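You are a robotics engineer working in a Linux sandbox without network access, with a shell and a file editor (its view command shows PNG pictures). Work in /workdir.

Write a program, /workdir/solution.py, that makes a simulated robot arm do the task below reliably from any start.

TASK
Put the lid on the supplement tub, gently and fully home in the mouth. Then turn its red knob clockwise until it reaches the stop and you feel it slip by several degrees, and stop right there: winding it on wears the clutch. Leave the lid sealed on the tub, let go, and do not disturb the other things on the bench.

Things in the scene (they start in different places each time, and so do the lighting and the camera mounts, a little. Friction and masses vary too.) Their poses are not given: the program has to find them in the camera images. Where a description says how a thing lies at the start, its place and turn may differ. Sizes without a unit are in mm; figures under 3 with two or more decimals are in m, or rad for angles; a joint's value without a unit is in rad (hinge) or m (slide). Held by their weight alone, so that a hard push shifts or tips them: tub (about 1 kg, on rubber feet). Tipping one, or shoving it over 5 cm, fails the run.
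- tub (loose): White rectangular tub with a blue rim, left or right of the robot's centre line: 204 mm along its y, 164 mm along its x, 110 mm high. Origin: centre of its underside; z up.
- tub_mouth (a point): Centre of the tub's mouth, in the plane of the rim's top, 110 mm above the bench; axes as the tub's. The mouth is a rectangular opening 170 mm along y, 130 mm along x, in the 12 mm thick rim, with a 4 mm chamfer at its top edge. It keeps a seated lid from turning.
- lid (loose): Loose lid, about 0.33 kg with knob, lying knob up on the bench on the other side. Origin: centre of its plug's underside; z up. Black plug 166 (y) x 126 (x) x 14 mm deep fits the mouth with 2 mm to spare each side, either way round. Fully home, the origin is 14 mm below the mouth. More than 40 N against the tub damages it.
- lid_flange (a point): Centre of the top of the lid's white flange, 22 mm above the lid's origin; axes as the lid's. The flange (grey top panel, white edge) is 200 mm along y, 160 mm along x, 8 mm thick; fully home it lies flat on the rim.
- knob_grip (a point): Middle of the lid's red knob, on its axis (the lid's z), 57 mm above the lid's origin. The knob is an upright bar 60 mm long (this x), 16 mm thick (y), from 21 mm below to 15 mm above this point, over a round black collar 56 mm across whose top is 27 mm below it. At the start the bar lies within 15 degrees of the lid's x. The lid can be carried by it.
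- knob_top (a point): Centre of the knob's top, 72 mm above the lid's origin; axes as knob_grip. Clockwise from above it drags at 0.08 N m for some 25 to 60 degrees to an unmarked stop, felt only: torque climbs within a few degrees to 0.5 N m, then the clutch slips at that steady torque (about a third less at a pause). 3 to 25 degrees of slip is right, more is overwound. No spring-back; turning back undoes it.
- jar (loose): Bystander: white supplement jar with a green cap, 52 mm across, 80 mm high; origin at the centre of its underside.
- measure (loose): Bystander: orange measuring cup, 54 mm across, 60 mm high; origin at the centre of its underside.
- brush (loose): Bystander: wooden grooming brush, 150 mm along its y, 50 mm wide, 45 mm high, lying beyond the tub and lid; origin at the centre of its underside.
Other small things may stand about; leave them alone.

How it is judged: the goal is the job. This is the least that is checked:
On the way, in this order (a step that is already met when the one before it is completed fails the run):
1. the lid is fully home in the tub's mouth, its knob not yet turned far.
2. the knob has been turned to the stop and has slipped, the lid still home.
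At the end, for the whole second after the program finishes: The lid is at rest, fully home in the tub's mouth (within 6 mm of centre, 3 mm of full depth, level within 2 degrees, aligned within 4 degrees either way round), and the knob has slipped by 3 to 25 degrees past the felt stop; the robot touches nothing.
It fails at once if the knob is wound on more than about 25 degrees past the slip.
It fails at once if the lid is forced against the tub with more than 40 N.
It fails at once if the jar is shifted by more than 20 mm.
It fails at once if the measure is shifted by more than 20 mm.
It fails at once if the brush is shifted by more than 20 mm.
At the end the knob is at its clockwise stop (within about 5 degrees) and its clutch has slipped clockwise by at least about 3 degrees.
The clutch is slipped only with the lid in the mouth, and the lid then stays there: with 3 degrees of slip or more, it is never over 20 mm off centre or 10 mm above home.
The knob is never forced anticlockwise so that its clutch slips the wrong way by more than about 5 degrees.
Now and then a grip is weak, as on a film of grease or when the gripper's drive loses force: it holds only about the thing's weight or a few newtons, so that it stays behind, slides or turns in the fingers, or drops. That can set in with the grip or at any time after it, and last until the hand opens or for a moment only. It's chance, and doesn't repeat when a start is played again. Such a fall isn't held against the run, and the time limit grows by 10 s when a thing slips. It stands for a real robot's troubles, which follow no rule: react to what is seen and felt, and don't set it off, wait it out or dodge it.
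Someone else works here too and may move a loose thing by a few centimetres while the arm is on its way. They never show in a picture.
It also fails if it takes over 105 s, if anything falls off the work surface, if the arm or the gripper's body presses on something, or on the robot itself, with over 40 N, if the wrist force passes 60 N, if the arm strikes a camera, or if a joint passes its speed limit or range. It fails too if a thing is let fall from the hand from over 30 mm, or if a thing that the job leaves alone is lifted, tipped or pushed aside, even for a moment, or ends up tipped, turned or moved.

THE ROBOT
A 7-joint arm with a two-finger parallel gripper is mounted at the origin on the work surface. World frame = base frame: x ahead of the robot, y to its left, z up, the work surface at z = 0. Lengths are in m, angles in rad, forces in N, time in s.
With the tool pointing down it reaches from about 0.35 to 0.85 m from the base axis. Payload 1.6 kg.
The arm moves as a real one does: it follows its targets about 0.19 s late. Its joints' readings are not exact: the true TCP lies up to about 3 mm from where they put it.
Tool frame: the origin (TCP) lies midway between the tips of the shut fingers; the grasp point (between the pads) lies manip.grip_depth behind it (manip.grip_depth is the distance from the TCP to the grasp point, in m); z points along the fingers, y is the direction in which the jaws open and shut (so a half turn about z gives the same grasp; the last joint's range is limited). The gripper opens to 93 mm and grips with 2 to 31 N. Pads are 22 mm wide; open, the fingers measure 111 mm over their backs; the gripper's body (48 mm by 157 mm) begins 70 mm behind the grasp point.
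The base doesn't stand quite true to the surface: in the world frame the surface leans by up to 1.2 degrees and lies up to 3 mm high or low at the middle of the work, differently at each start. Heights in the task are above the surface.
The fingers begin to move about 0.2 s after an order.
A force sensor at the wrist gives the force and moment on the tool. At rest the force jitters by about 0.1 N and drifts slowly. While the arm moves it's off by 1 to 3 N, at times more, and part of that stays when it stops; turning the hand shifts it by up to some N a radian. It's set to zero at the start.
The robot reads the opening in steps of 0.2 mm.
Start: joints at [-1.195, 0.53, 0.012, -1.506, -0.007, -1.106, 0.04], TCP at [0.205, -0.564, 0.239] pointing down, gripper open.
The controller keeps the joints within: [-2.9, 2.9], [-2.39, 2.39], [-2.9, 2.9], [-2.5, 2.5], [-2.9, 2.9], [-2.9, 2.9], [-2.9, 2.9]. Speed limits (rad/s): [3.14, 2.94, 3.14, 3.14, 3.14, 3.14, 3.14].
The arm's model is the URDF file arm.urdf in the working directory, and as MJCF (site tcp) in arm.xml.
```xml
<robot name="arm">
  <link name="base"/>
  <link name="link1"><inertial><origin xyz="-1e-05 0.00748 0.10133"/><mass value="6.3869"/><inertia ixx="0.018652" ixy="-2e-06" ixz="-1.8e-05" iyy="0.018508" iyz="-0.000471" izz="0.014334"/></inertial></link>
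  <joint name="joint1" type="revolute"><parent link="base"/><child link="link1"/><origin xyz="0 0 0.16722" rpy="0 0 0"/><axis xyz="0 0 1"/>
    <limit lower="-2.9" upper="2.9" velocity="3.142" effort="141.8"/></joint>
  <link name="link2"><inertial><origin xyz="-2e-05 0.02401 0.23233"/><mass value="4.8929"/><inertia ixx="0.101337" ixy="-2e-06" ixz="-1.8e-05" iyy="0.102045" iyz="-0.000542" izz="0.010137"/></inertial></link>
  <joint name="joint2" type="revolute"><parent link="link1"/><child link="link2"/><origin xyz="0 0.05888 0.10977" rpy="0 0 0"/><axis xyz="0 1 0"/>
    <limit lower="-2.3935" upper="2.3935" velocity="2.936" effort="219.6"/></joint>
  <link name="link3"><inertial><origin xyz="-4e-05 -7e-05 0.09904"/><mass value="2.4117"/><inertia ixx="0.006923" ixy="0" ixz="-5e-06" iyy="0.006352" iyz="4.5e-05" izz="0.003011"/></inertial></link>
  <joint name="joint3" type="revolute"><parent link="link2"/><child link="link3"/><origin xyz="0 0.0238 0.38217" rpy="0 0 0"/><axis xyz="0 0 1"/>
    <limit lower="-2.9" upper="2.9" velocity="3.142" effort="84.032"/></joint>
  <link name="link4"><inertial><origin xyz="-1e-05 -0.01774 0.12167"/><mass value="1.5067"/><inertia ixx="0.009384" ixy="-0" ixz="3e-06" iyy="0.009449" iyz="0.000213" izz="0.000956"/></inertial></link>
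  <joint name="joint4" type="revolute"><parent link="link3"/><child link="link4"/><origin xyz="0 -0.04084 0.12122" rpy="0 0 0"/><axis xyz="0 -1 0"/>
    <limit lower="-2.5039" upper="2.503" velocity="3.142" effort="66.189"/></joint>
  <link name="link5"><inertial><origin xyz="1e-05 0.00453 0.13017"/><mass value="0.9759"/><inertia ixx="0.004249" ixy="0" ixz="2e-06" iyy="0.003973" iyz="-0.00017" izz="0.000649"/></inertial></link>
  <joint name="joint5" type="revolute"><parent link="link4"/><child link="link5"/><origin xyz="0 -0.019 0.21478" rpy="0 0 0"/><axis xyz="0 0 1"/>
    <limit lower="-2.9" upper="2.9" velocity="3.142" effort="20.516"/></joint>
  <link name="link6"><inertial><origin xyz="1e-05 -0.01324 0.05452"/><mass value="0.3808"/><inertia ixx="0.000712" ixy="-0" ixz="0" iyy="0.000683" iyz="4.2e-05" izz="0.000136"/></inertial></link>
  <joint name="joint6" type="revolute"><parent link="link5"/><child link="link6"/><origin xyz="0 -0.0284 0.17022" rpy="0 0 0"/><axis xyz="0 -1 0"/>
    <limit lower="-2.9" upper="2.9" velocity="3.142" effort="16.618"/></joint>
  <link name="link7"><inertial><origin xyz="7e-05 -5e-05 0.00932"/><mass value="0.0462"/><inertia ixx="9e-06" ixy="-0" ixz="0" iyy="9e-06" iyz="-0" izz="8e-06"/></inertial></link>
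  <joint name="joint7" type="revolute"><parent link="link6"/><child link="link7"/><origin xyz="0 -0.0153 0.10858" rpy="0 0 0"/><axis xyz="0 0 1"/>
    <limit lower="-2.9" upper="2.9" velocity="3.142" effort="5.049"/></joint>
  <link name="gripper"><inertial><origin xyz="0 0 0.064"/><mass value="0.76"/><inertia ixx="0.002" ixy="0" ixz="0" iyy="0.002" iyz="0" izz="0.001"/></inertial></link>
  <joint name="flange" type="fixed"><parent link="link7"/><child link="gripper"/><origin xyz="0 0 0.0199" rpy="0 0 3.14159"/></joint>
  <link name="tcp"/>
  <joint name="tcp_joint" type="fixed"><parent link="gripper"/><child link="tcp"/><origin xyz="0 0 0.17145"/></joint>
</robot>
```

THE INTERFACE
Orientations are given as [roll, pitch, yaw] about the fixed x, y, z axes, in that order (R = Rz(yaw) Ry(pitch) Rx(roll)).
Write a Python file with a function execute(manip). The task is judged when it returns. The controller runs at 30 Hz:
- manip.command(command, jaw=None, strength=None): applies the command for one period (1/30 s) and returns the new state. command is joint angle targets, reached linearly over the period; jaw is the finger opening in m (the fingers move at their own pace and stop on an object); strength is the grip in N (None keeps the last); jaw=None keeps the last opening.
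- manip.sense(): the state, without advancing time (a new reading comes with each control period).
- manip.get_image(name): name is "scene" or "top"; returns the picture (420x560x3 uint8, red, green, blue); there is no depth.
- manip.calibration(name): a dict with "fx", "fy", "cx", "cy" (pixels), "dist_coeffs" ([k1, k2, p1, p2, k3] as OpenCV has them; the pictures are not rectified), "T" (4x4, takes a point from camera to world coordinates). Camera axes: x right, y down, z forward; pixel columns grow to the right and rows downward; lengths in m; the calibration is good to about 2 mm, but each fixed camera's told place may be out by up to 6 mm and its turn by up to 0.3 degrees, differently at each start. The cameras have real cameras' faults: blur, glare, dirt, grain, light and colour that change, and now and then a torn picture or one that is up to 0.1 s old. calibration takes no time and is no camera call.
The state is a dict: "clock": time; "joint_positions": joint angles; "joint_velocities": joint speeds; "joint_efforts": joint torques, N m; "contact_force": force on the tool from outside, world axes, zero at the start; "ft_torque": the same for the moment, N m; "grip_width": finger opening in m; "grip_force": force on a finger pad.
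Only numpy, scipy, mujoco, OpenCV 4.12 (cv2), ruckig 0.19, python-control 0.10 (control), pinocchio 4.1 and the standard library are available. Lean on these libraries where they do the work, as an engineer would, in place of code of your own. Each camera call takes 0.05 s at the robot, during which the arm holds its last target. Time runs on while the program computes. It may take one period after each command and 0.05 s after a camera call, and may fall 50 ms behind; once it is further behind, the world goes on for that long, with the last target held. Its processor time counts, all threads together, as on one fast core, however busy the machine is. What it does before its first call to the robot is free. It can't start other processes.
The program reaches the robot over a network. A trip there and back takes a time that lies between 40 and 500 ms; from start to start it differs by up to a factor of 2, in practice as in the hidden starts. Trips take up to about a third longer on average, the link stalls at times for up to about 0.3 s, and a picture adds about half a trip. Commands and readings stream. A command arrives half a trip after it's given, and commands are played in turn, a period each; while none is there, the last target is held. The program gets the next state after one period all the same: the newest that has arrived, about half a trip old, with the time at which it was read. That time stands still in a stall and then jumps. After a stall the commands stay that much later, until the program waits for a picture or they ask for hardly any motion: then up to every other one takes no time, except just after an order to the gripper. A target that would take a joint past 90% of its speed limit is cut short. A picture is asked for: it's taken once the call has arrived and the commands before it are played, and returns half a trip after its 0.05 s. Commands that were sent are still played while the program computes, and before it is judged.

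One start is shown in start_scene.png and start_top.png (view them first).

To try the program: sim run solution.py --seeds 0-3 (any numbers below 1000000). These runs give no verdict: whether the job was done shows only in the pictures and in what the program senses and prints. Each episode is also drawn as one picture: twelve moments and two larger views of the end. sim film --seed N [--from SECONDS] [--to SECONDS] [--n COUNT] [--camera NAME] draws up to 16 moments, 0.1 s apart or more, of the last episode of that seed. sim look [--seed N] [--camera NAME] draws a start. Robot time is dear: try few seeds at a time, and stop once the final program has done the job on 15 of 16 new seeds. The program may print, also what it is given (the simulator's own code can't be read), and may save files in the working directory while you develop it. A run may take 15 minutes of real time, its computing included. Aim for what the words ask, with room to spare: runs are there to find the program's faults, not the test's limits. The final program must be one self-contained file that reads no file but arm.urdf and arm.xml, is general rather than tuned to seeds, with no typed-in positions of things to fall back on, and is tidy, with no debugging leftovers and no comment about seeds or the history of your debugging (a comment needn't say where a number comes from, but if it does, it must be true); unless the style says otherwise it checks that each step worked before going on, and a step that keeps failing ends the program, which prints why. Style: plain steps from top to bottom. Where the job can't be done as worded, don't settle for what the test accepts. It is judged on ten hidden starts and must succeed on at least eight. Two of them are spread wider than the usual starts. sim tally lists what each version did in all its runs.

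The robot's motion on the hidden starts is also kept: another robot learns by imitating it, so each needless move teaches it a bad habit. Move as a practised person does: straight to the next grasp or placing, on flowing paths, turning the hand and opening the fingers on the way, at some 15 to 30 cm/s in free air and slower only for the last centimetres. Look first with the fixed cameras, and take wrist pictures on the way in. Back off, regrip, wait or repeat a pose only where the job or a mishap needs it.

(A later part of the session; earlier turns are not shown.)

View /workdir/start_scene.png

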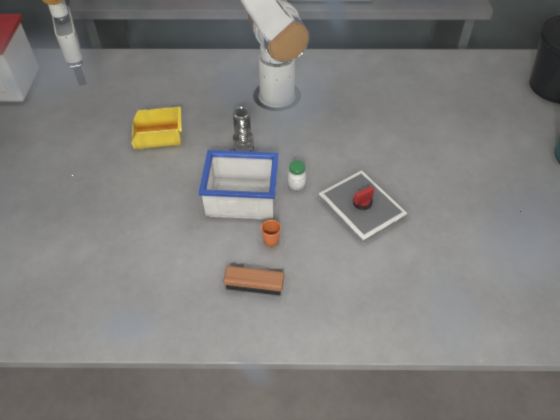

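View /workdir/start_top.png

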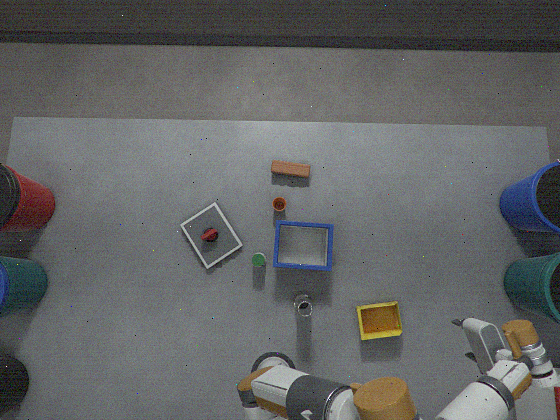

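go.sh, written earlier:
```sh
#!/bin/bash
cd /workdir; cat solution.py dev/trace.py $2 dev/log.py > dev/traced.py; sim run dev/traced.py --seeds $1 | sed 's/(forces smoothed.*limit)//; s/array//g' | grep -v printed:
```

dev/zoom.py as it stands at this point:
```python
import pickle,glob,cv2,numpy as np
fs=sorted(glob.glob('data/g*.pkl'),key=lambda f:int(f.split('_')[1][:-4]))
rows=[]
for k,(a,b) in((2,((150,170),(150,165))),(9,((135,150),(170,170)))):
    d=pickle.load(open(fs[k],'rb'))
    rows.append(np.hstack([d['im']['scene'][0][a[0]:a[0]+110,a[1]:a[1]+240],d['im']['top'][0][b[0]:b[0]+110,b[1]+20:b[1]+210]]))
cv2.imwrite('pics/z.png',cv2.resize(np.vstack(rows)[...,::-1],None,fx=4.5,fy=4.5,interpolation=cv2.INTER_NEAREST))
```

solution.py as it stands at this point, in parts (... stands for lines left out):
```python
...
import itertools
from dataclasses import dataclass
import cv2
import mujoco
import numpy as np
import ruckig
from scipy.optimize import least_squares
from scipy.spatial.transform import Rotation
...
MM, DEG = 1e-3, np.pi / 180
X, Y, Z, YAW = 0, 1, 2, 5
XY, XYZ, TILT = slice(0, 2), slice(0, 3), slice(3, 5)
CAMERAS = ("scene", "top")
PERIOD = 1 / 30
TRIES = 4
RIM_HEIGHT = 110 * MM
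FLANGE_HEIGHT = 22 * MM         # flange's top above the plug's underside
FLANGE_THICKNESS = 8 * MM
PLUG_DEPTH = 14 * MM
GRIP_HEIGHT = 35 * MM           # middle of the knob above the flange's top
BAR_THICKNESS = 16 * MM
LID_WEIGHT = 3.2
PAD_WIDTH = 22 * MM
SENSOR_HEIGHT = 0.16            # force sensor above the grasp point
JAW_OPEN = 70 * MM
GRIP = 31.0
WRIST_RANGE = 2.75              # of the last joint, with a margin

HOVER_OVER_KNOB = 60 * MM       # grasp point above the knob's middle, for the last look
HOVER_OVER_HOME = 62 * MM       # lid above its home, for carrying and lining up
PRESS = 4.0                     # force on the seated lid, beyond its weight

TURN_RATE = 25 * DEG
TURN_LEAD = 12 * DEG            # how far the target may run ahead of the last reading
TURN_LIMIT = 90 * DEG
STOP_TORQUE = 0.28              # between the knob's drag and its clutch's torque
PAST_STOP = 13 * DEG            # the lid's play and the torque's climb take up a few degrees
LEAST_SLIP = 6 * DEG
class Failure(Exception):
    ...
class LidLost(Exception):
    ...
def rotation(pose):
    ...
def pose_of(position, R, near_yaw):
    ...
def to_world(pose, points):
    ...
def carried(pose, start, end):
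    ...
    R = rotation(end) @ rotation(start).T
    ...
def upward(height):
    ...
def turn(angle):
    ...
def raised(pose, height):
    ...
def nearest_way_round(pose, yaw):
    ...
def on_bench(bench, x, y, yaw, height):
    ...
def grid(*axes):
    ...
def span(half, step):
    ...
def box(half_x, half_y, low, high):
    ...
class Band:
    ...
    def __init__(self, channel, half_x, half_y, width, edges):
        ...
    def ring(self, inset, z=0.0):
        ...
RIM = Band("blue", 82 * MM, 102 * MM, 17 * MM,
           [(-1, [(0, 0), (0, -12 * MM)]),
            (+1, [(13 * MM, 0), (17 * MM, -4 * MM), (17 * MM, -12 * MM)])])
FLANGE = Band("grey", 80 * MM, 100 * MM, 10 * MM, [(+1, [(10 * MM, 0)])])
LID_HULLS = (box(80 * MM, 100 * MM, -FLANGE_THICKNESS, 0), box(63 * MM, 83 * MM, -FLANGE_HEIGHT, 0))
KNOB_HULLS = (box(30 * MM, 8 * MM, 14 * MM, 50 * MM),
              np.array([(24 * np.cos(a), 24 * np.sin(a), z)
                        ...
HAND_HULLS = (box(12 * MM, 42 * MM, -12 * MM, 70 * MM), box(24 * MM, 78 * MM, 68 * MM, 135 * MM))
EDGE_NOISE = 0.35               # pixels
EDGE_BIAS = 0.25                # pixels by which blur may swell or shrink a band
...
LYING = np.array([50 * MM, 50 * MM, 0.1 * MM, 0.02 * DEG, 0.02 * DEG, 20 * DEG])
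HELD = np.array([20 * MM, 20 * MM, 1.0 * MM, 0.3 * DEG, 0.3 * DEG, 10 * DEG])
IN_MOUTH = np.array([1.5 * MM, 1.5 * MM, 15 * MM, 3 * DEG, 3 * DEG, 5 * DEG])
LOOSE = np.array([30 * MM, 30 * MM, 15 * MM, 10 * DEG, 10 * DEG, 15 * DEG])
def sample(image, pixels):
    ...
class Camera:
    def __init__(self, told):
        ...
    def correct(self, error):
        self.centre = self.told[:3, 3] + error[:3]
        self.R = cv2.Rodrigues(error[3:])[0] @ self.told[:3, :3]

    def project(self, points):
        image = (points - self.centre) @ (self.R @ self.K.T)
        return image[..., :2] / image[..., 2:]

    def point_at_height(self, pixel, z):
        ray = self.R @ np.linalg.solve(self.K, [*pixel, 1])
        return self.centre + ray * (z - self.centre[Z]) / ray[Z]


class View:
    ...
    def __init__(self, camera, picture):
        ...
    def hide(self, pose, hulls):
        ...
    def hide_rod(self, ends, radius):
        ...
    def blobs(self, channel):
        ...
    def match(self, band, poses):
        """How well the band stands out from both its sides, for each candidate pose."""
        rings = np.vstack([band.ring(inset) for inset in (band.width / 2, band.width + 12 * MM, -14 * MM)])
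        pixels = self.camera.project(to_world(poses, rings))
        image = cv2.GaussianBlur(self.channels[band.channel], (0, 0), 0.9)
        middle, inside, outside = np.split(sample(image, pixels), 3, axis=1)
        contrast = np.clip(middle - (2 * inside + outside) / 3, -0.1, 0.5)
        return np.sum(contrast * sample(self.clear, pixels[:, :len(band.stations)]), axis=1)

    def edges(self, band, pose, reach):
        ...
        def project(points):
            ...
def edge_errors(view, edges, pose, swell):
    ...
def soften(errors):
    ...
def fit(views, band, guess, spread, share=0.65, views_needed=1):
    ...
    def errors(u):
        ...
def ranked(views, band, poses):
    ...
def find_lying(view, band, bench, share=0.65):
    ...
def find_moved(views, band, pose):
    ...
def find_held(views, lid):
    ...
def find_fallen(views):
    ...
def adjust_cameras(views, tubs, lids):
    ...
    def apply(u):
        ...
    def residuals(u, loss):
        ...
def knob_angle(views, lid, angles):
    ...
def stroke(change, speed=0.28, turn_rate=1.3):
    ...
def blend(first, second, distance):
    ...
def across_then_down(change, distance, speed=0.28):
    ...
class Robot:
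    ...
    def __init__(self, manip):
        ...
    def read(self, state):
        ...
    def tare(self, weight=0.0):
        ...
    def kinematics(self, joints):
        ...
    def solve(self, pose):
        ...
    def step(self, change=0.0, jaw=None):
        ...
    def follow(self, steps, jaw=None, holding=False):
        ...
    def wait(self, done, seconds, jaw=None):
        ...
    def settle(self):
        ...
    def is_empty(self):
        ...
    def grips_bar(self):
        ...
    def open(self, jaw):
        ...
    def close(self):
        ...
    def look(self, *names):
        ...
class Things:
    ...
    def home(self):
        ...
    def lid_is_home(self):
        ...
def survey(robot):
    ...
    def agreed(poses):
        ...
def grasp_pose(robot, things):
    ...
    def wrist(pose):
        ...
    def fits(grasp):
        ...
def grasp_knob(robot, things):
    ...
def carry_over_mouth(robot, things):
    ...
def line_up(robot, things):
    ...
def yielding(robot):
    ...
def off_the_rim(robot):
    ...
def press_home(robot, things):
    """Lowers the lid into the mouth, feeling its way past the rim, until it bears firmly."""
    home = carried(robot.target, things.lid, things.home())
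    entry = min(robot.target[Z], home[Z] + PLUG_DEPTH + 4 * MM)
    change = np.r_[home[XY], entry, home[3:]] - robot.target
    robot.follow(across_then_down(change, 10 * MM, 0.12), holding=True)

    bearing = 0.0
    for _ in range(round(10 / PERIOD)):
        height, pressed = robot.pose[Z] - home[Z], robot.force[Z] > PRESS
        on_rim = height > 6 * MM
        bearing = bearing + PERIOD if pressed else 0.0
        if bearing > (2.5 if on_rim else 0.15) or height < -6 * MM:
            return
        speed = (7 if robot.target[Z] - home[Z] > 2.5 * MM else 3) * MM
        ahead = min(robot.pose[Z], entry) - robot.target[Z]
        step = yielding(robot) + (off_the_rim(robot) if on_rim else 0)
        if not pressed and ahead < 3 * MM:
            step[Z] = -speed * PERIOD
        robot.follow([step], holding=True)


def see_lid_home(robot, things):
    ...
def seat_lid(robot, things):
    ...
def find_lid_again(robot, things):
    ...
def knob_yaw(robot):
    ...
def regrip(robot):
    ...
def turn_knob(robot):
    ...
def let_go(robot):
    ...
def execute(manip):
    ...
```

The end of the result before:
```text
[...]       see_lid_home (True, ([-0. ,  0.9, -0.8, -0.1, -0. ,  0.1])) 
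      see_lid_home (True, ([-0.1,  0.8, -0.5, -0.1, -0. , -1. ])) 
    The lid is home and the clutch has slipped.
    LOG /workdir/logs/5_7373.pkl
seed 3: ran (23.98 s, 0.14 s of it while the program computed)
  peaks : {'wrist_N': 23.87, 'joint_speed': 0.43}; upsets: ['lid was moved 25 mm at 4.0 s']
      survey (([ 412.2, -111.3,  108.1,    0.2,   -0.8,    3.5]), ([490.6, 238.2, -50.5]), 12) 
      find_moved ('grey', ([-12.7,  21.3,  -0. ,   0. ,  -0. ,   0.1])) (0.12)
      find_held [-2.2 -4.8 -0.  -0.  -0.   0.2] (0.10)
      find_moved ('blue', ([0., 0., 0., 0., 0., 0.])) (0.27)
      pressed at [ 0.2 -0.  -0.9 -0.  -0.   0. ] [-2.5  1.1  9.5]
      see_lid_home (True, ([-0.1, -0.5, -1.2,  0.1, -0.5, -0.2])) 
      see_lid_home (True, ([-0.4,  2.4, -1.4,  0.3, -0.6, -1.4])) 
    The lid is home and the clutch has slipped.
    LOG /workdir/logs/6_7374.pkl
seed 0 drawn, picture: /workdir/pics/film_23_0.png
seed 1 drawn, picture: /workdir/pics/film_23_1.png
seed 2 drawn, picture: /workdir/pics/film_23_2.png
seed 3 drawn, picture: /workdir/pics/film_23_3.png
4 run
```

```bash
cd /workdir; python dev/plot.py 4 99 logs/4_7370.pkl logs/3_7376.pkl logs/6_7374.pkl
```

View /workdir/pics/plot.png

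View /workdir/pics/film_23_3.png

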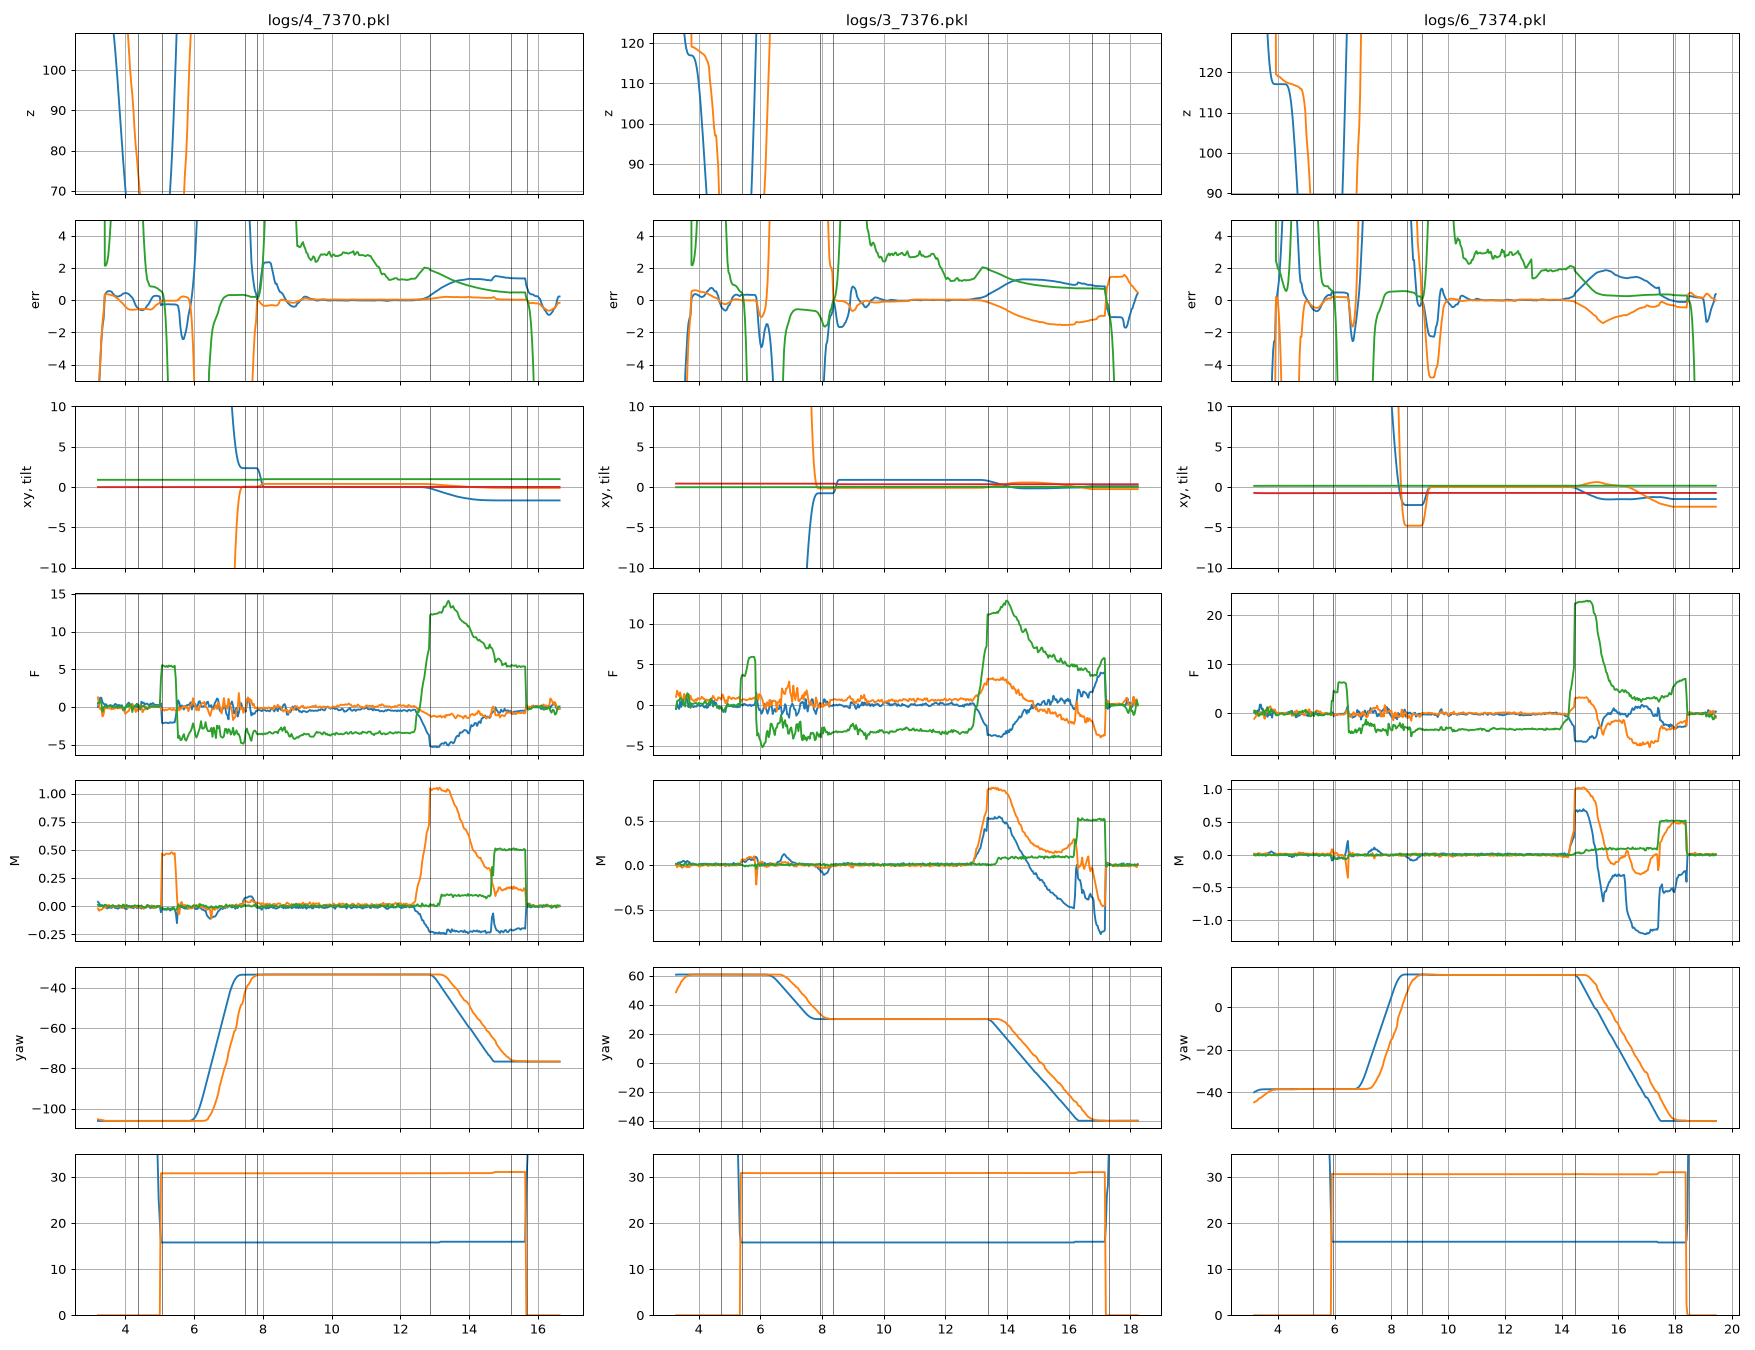

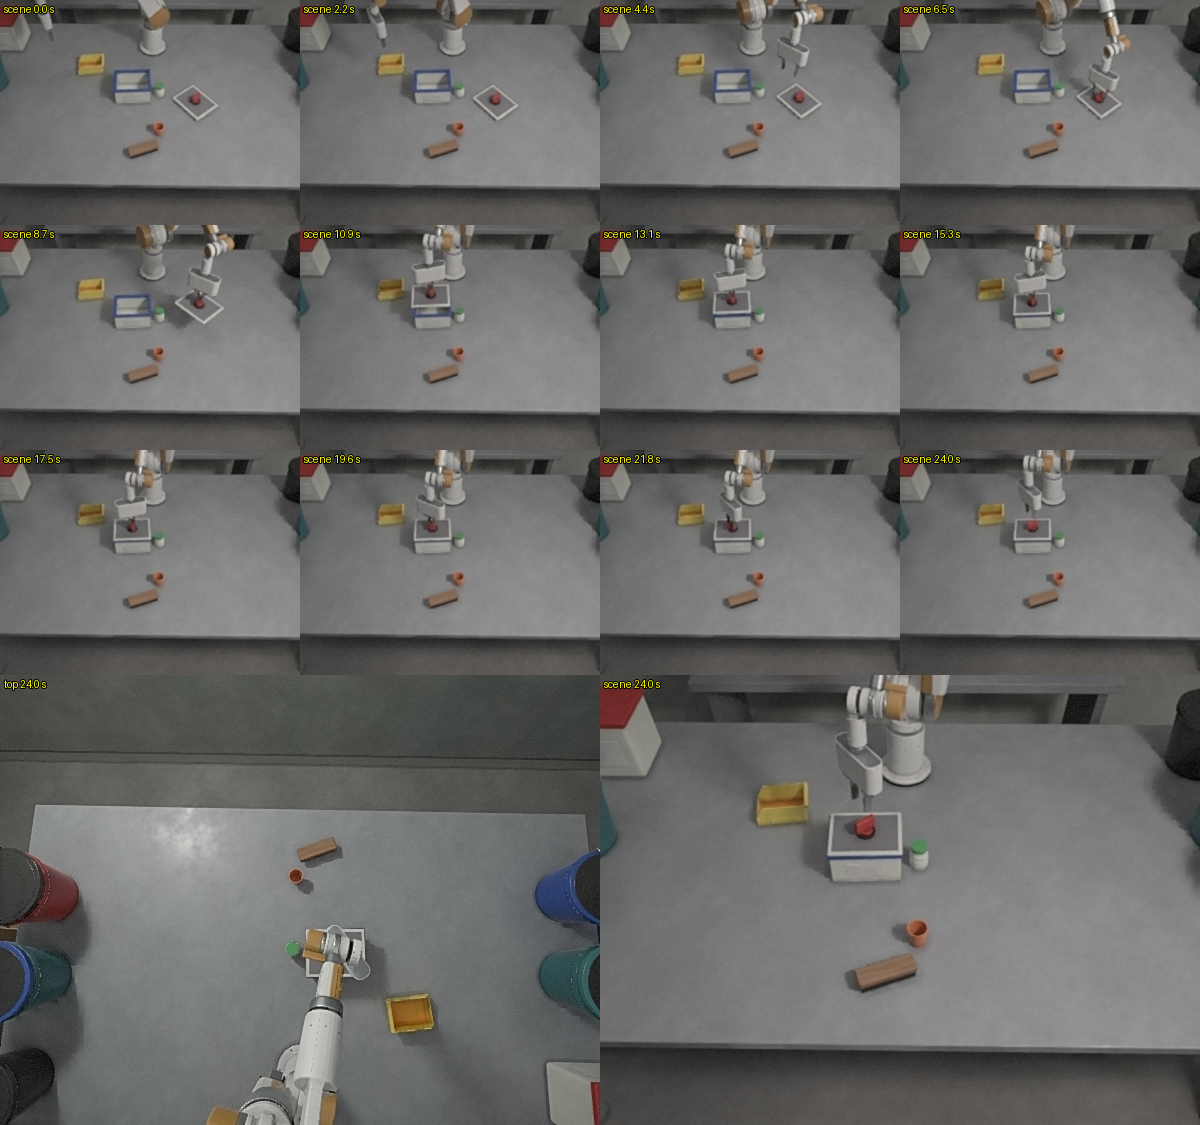

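```bash
cd /workdir; python - <<'E'
s=open('solution.py').read()
def rep(a,b):
    global s
    assert s.count(a)==1,a
    s=s.replace(a,b)
rep('''        pixels = self.camera.project(to_world(poses, rings))
''','''        pixels = self.camera.project_all(poses, rings)
''')
rep('''    def point_at_height(''','''    def project_all(self, poses, points):
        """Pixels of a body's points for each of many poses."""
        placed = np.dstack([rotation(poses), poses[:, XYZ] - self.centre])
        matrices = (self.K @ self.R.T @ placed).astype(np.float32).transpose(1, 0, 2)
        u, v, w = matrices @ np.c_[points, np.ones(len(points))].T.astype(np.float32)
        return np.dstack([u / w, v / w])

    def point_at_height(''')
rep('''    entry = min(robot.target[Z], home[Z] + PLUG_DEPTH + 4 * MM)
''','''    entry = min(robot.target[Z], home[Z] + PLUG_DEPTH + 3.5 * MM)
''')
rep('''        speed = (7 if robot.target[Z] - home[Z] > 2.5 * MM else 3) * MM
        ahead = min(robot.pose[Z], entry) - robot.target[Z]
        step = yielding(robot) + (off_the_rim(robot) if on_rim else 0)
        if not pressed and ahead < 3 * MM:
            step[Z] = -speed * PERIOD
''','''        # Readings come late, so the target may lead them only by what the arm can give.
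        speed, lead = (6 * MM, 2.5 * MM) if robot.target[Z] - home[Z] > 2 * MM else (2.5 * MM, 1.5 * MM)
        if robot.force[Z] > -LID_WEIGHT / 2 and not on_rim:
            speed = 1.2 * MM
        step = yielding(robot) + (off_the_rim(robot) if on_rim else 0)
        if not pressed and min(robot.pose[Z], entry) - robot.target[Z] < lead:
            step[Z] = -speed * PERIOD
''')
rep("PRESS = 4.0 ","PRESS = 2.5 ")
open('solution.py','w').write(s)
E
dev/go.sh 3-10
```

```text
seed 3: ran (24.42 s, 0.06 s of it while the program computed)
  peaks : {'wrist_N': 13.85, 'joint_speed': 0.43}; upsets: ['lid was moved 25 mm at 4.0 s']
      survey (([ 412.2, -111.3,  108.1,    0.2,   -0.8,    3.5]), ([490.6, 238.2, -50.5]), 12) 
      find_moved ('grey', ([-12.7,  21.3,  -0. ,   0. ,  -0. ,   0.1])) (0.05)
      find_held [-2.2 -4.8 -0.  -0.  -0.   0.2] (0.06)
      find_moved ('blue', ([0., 0., 0., 0., 0., 0.])) (0.10)
      pressed at [ 0.2 -0.  -0.9 -0.  -0.   0. ] [-2.3  0.9  7.6]
      see_lid_home (True, ([-0.1, -0.6, -1.1,  0.1, -0.6, -0.2])) 
      see_lid_home (True, ([-0.3,  2.6, -2.2, -0. , -0.7, -3. ])) 
    The lid is home and the clutch has slipped.
    LOG /workdir/logs/10_10729.pkl
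seed 4: ran (24.68 s, 0.14 s of it while the program computed)
  peaks : {'wrist_N': 10.58, 'joint_speed': 0.17}
      survey (([574.3, 191.5, 111.5,   0.1,   0.2, -16.8]), ([ 546. , -193.5,  -13.1]), 2) 
      find_moved ('grey', ([0., 0., 0., 0., 0., 0.])) (0.05)
      find_held [ 1.5 -1.6  0.5 -0.   0.1  0.6] (0.06)
      find_moved ('blue', ([0., 0., 0., 0., 0., 0.])) (0.07)
      pressed at [ 0.4  0.1 -1.1  0.  -0.1  0. ] [-2.6 -0.2  7.2]
      see_lid_home (True, ([ 0. ,  0.5, -1.5, -0.3,  0.1,  0.2])) 
      see_lid_home (True, ([-0.2, -0.6,  0.4, -0.3,  0.3, -1.9])) 
    The lid is home and the clutch has slipped.
    LOG /workdir/logs/7_10731.pkl
seed 5: ran (26.0 s, 0.17 s of it while the program computed)
  peaks : {'wrist_N': 10.4, 'joint_speed': 0.24}
      survey (([ 489.1, -269.8,  106.9,    0.6,   -0. ,   -8.6]), ([614.7,  79.4, -29.1]), -10) 
      find_moved ('grey', ([0., 0., 0., 0., 0., 0.])) (0.04)
      find_held [-4.7 -3.  -0.2 -0.   0.1  0.7] (0.10)
      find_moved ('blue', ([0., 0., 0., 0., 0., 0.])) (0.11)
      pressed at [ 0.2 -0.1 -1.4 -0.  -0.   0. ] [-2.2  1.6  8. ]
      see_lid_home (True, ([ 0. , -0.5, -1.4,  0.1, -0. ,  0.1])) 
      see_lid_home (True, ([-0.4,  1.6, -3.4,  0.1, -0.2, -2.8])) 
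    The lid is home and the clutch has slipped.
    LOG /workdir/logs/9_10735.pkl
seed 6: ran (24.2 s, 0.15 s of it while the program computed)
  peaks : {'wrist_N': 12.12, 'joint_speed': 0.17}
      survey (([545.3, 183. , 112.5,   0.5,   0.4,  -4.8]), ([ 581.5, -185.6,   -6.7]), 12) 
      find_moved ('grey', ([0., 0., 0., 0., 0., 0.])) (0.04)
      find_held [ 0.5 -3.4  0.3 -0.1 -0.1  0.4] (0.10)
      find_moved ('blue', ([0., 0., 0., 0., 0., 0.])) (0.14)
      pressed at [ 0.1  0.1 -0.6  0.  -0.   0. ] [-2.6  0.   5.9]
      see_lid_home (True, ([ 0.3,  0.7, -0.9,  0.1, -0.4,  0. ])) 
      see_lid_home (True, ([ 0.4,  1.4,  0.2,  0. ,  0.2, -1.1])) 
    The lid is home and the clutch has slipped.
    LOG /workdir/logs/8_10734.pkl
seed 7: ran (33.25 s, 0.18 s of it while the program computed)
  peaks : {'wrist_N': 10.15, 'joint_speed': 0.23}
      survey (([ 525.1, -175.6,  109.1,    0.4,   -0.3,  -10.9]), ([539.2, 308. ,  68.4]), 0) 
      find_moved ('grey', ([0., 0., 0., 0., 0., 0.])) (0.06)
      find_held [-5.7  0.1 -0.  -0.1 -0.1 -0.5] (0.09)
      find_moved ('blue', ([0., 0., 0., 0., 0., 0.])) (0.14)
      pressed at [-1.8 -0.   6.   0.  -0.   0.1] [-1.8  2.1  4.9]
      see_lid_home (False, ([-0.4, -0.8, 10.4, -0.2, -2.3,  0.2])) 
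    The lid is not fully home; seating it again.
      find_held [ 0.5 -0.6 -0.2 -0.  -0.  -0.2] (0.10)
      find_moved ('blue', ([0., 0., 0., 0., 0., 0.])) (0.12)
      pressed at [ 0.2 -0.1  0.1 -0.  -0.   0. ] [-1.8  0.6  6.1]
      see_lid_home (True, ([-0.1,  0.1, -0.1,  0.5, -0.3,  0.2])) 
      see_lid_home (True, ([-0.3,  1.3, -0.4,  0.5, -0.4, -3.2])) 
    The lid is home and the clutch has slipped.
    LOG /workdir/logs/14_11815.pkl
seed 8: ran (23.9 s, 0.06 s of it while the program computed)
  peaks : {'wrist_N': 11.49, 'joint_speed': 0.18}; upsets: ['lid was moved 16 mm at 3.7 s']
      survey (([555.1, 138.9, 110.4,  -0. ,   0.1,  11.5]), ([ 546.2, -170.6,  -20.5]), 2) 
      find_moved ('grey', ([ 9.2, 13.1,  0. , -0. ,  0. , -0. ])) (0.04)
      find_held [-0.4 -7.2 -0.8 -0.2  0.1  0.2] (0.06)
      find_moved ('blue', ([0., 0., 0., 0., 0., 0.])) (0.09)
      pressed at [ 0.2  0.1 -0.5  0.  -0.   0. ] [-2.7 -0.1  7.8]
      see_lid_home (True, ([-0.1,  0.6, -0.6, -0.6,  0.2,  0.4])) 
      see_lid_home (True, ([ 0.1,  2.5, -0.2, -0.5,  0.2, -0.4])) 
    The lid is home and the clutch has slipped.
    LOG /workdir/logs/11_11818.pkl
seed 9: ran (28.01 s, 0.06 s of it while the program computed)
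  peaks : {'wrist_N': 8.94, 'joint_speed': 0.25}; upsets: ['lid was moved 22 mm at 5.1 s']
      survey (([ 464.5, -199.7,  111.9,   -0.3,    0.3,   11.2]), ([624.8, 197.6, -11.2]), 2) 
      find_moved ('grey', ([-19.1, -10.8,  -0. ,   0. ,   0. ,   0.1])) (0.04)
      find_held [ 1.2  0.5 -0.8 -0.1  0.1  0.2] (0.06)
      find_moved ('blue', ([0., 0., 0., 0., 0., 0.])) (0.08)
      pressed at [ 3.2 -1.   2.2 -0.  -0.   0. ] [-1.8  0.7  3.3]
      see_lid_home (True, ([ 0.2, -1.7,  0.1, -0. ,  0.3,  0.1])) 
      see_lid_home (True, ([-0.5,  1.5, -1.6,  0.1,  0.1, -1.3])) 
    The lid is home and the clutch has slipped.
    LOG /workdir/logs/13_11874.pkl
seed 10: ran (23.67 s, 0.05 s of it while the program computed)
  peaks : {'wrist_N': 11.9, 'joint_speed': 0.19}
      survey (([623.5,  99.3, 111.3,   0.4,   0.2, -14.1]), ([ 491.9, -173.9,  -45.7]), -12) 
      find_moved ('grey', ([0., 0., 0., 0., 0., 0.])) (0.06)
      find_held [ 5.2  1.9  0.5 -0.1  0.   0.4] (0.05)
      find_moved ('blue', ([0., 0., 0., 0., 0., 0.])) (0.08)
      pressed at [ 0.2 -0.1 -0.4  0.  -0.  -0. ] [-2.5  0.6  5.2]
      see_lid_home (True, ([-0. ,  0.6, -0.8, -0.1,  0.3,  0. ])) 
      see_lid_home (True, ([-0.1,  0.2,  0.2,  0.1,  0.3, -2. ])) 
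    The lid is home and the clutch has slipped.
    LOG /workdir/logs/12_11877.pkl
seed 3 drawn, picture: /workdir/pics/film_31_3.png
seed 4 drawn, picture: /workdir/pics/film_31_4.png
seed 5 drawn, picture: /workdir/pics/film_31_5.png
seed 6 drawn, picture: /workdir/pics/film_31_6.png
seed 7 drawn, picture: /workdir/pics/film_31_7.png
seed 8 drawn, picture: /workdir/pics/film_31_8.png
seed 9 drawn, picture: /workdir/pics/film_31_9.png
seed 10 drawn, picture: /workdir/pics/film_31_10.png
8 run
```

```bash
cd /workdir; python dev/plot.py 11 99 logs/14_11815.pkl logs/13_11874.pkl logs/9_10735.pkl
cat > dev/replay.py <<'E'
import sys; sys.path[:0]=['.','dev']
import numpy as np, pickle, solution as S
from solution import *
np.set_printoptions(precision=1,suppress=True,linewidth=200); U=np.array([1e3]*3+[1/DEG]*3)
def setup(f):
    L=pickle.load(open(f,'rb'))
    class M:
        grip_depth=.0115; i=0
        calibration=lambda s,n:L['cal'][n]
        sense=lambda s:L['rows'][0][2]
        def get_image(s,n): s.i+=1; return L['ims'][s.i-1][2]
    m=M(); r=Robot(m); th=survey(r)
    def view(i):
        n,k,im=L['ims'][i]; m.i=i%len(L['ims']); r.joints=L['rows'][max(k-1,0)][0]; r.target=pose_of(*r.kinematics(r.joints),0.); return r.look(n)[0]
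    return L,r,th,view
E
cat > dev/t2.py <<'E'
from replay import *
rows=[]
for f in ['logs/14_11815.pkl','logs/13_11874.pkl','logs/9_10735.pkl']:
    L,r,th,view=setup(f); print(f,[(n,k) for n,k,_ in L['ims']])
    vs=[view(3),view(4)]; e=th.home()+upward(HOVER_OVER_HOME)
    lid=find_held(vs,e)
    for vv in(vs[:1],vs[1:],vs):
        p=fit(vv,FLANGE,lid,HELD); print(' lid',None if p is None else (p-e)*U,[v.edges(FLANGE,lid,1.5)[1] for v in vv])
    for v in vs: v.hide(lid,LID_HULLS)
    p=fit(vs,RIM,th.tub,LYING); print(' tub',(p-th.tub)*U)
    row=[]
    for i in (3,4,-2,-1):
        im=L['ims'][i][2]; v=view(i); c=v.camera.project(th.tub[:3]).astype(int); o=cv2.resize(im[c[1]-60:c[1]+50,c[0]-55:c[0]+55],None,fx=4.3,fy=4.3,interpolation=cv2.INTER_CUBIC)
        for P in to_world(th.tub,box(.082,.102,-.012,-.012)):
            cv2.circle(o,tuple(((v.camera.project(P)-c+[55.5,60.5])*4.3-.5).astype(int).tolist()),2,(255,255,0),-1)
        row.append(o)
    rows.append(np.hstack(row))
cv2.imwrite('pics/z.png',np.vstack(rows)[...,::-1])
E
python dev/t2.py
```

View /workdir/pics/plot.png

View /workdir/pics/z.png

```text
logs/14_11815.pkl [('scene', 0), ('top', 0), ('scene', 127), ('scene', 284), ('top', 284), ('scene', 409), ('scene', 409), ('top', 409), ('scene', 441), ('top', 441), ('scene', 621), ('scene', 767)]
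 lid [-5.5  0.1  0.  -0.2 -0.2 -0.5] [np.int64(21)]
 lid None [np.int64(3)]
 lid [-5.6  0.1 -0.  -0.2 -0.2 -0.5] [np.int64(21), np.int64(3)]
 tub [-0.  -0.3  0.   0.  -0.   0.1]
logs/13_11874.pkl [('scene', 0), ('top', 0), ('scene', 120), ('scene', 286), ('top', 286), ('scene', 501), ('scene', 665)]
 lid [ 1.1  0.6 -1.  -0.1  0.2  0.1] [np.int64(23)]
 lid None [np.int64(8)]
 lid [ 0.3  0.3 -1.6 -0.1  0.2  0.2] [np.int64(23), np.int64(8)]
 tub [ 0.6 -0.6  0.   0.  -0.   0.7]
logs/9_10735.pkl [('scene', 0), ('top', 0), ('scene', 109), ('scene', 258), ('top', 258), ('scene', 470), ('scene', 608)]
 lid [-4.7 -2.9 -0.2 -0.1  0.2  0.7] [np.int64(22)]
 lid [-5.3 -3.5 -0.2 -0.   0.1  0.7] [np.int64(8)]
 lid [-4.8 -3.  -0.3 -0.   0.2  0.7] [np.int64(22), np.int64(8)]
 tub [ 1.2 -0.5  0.   0.  -0.   0.3]
```

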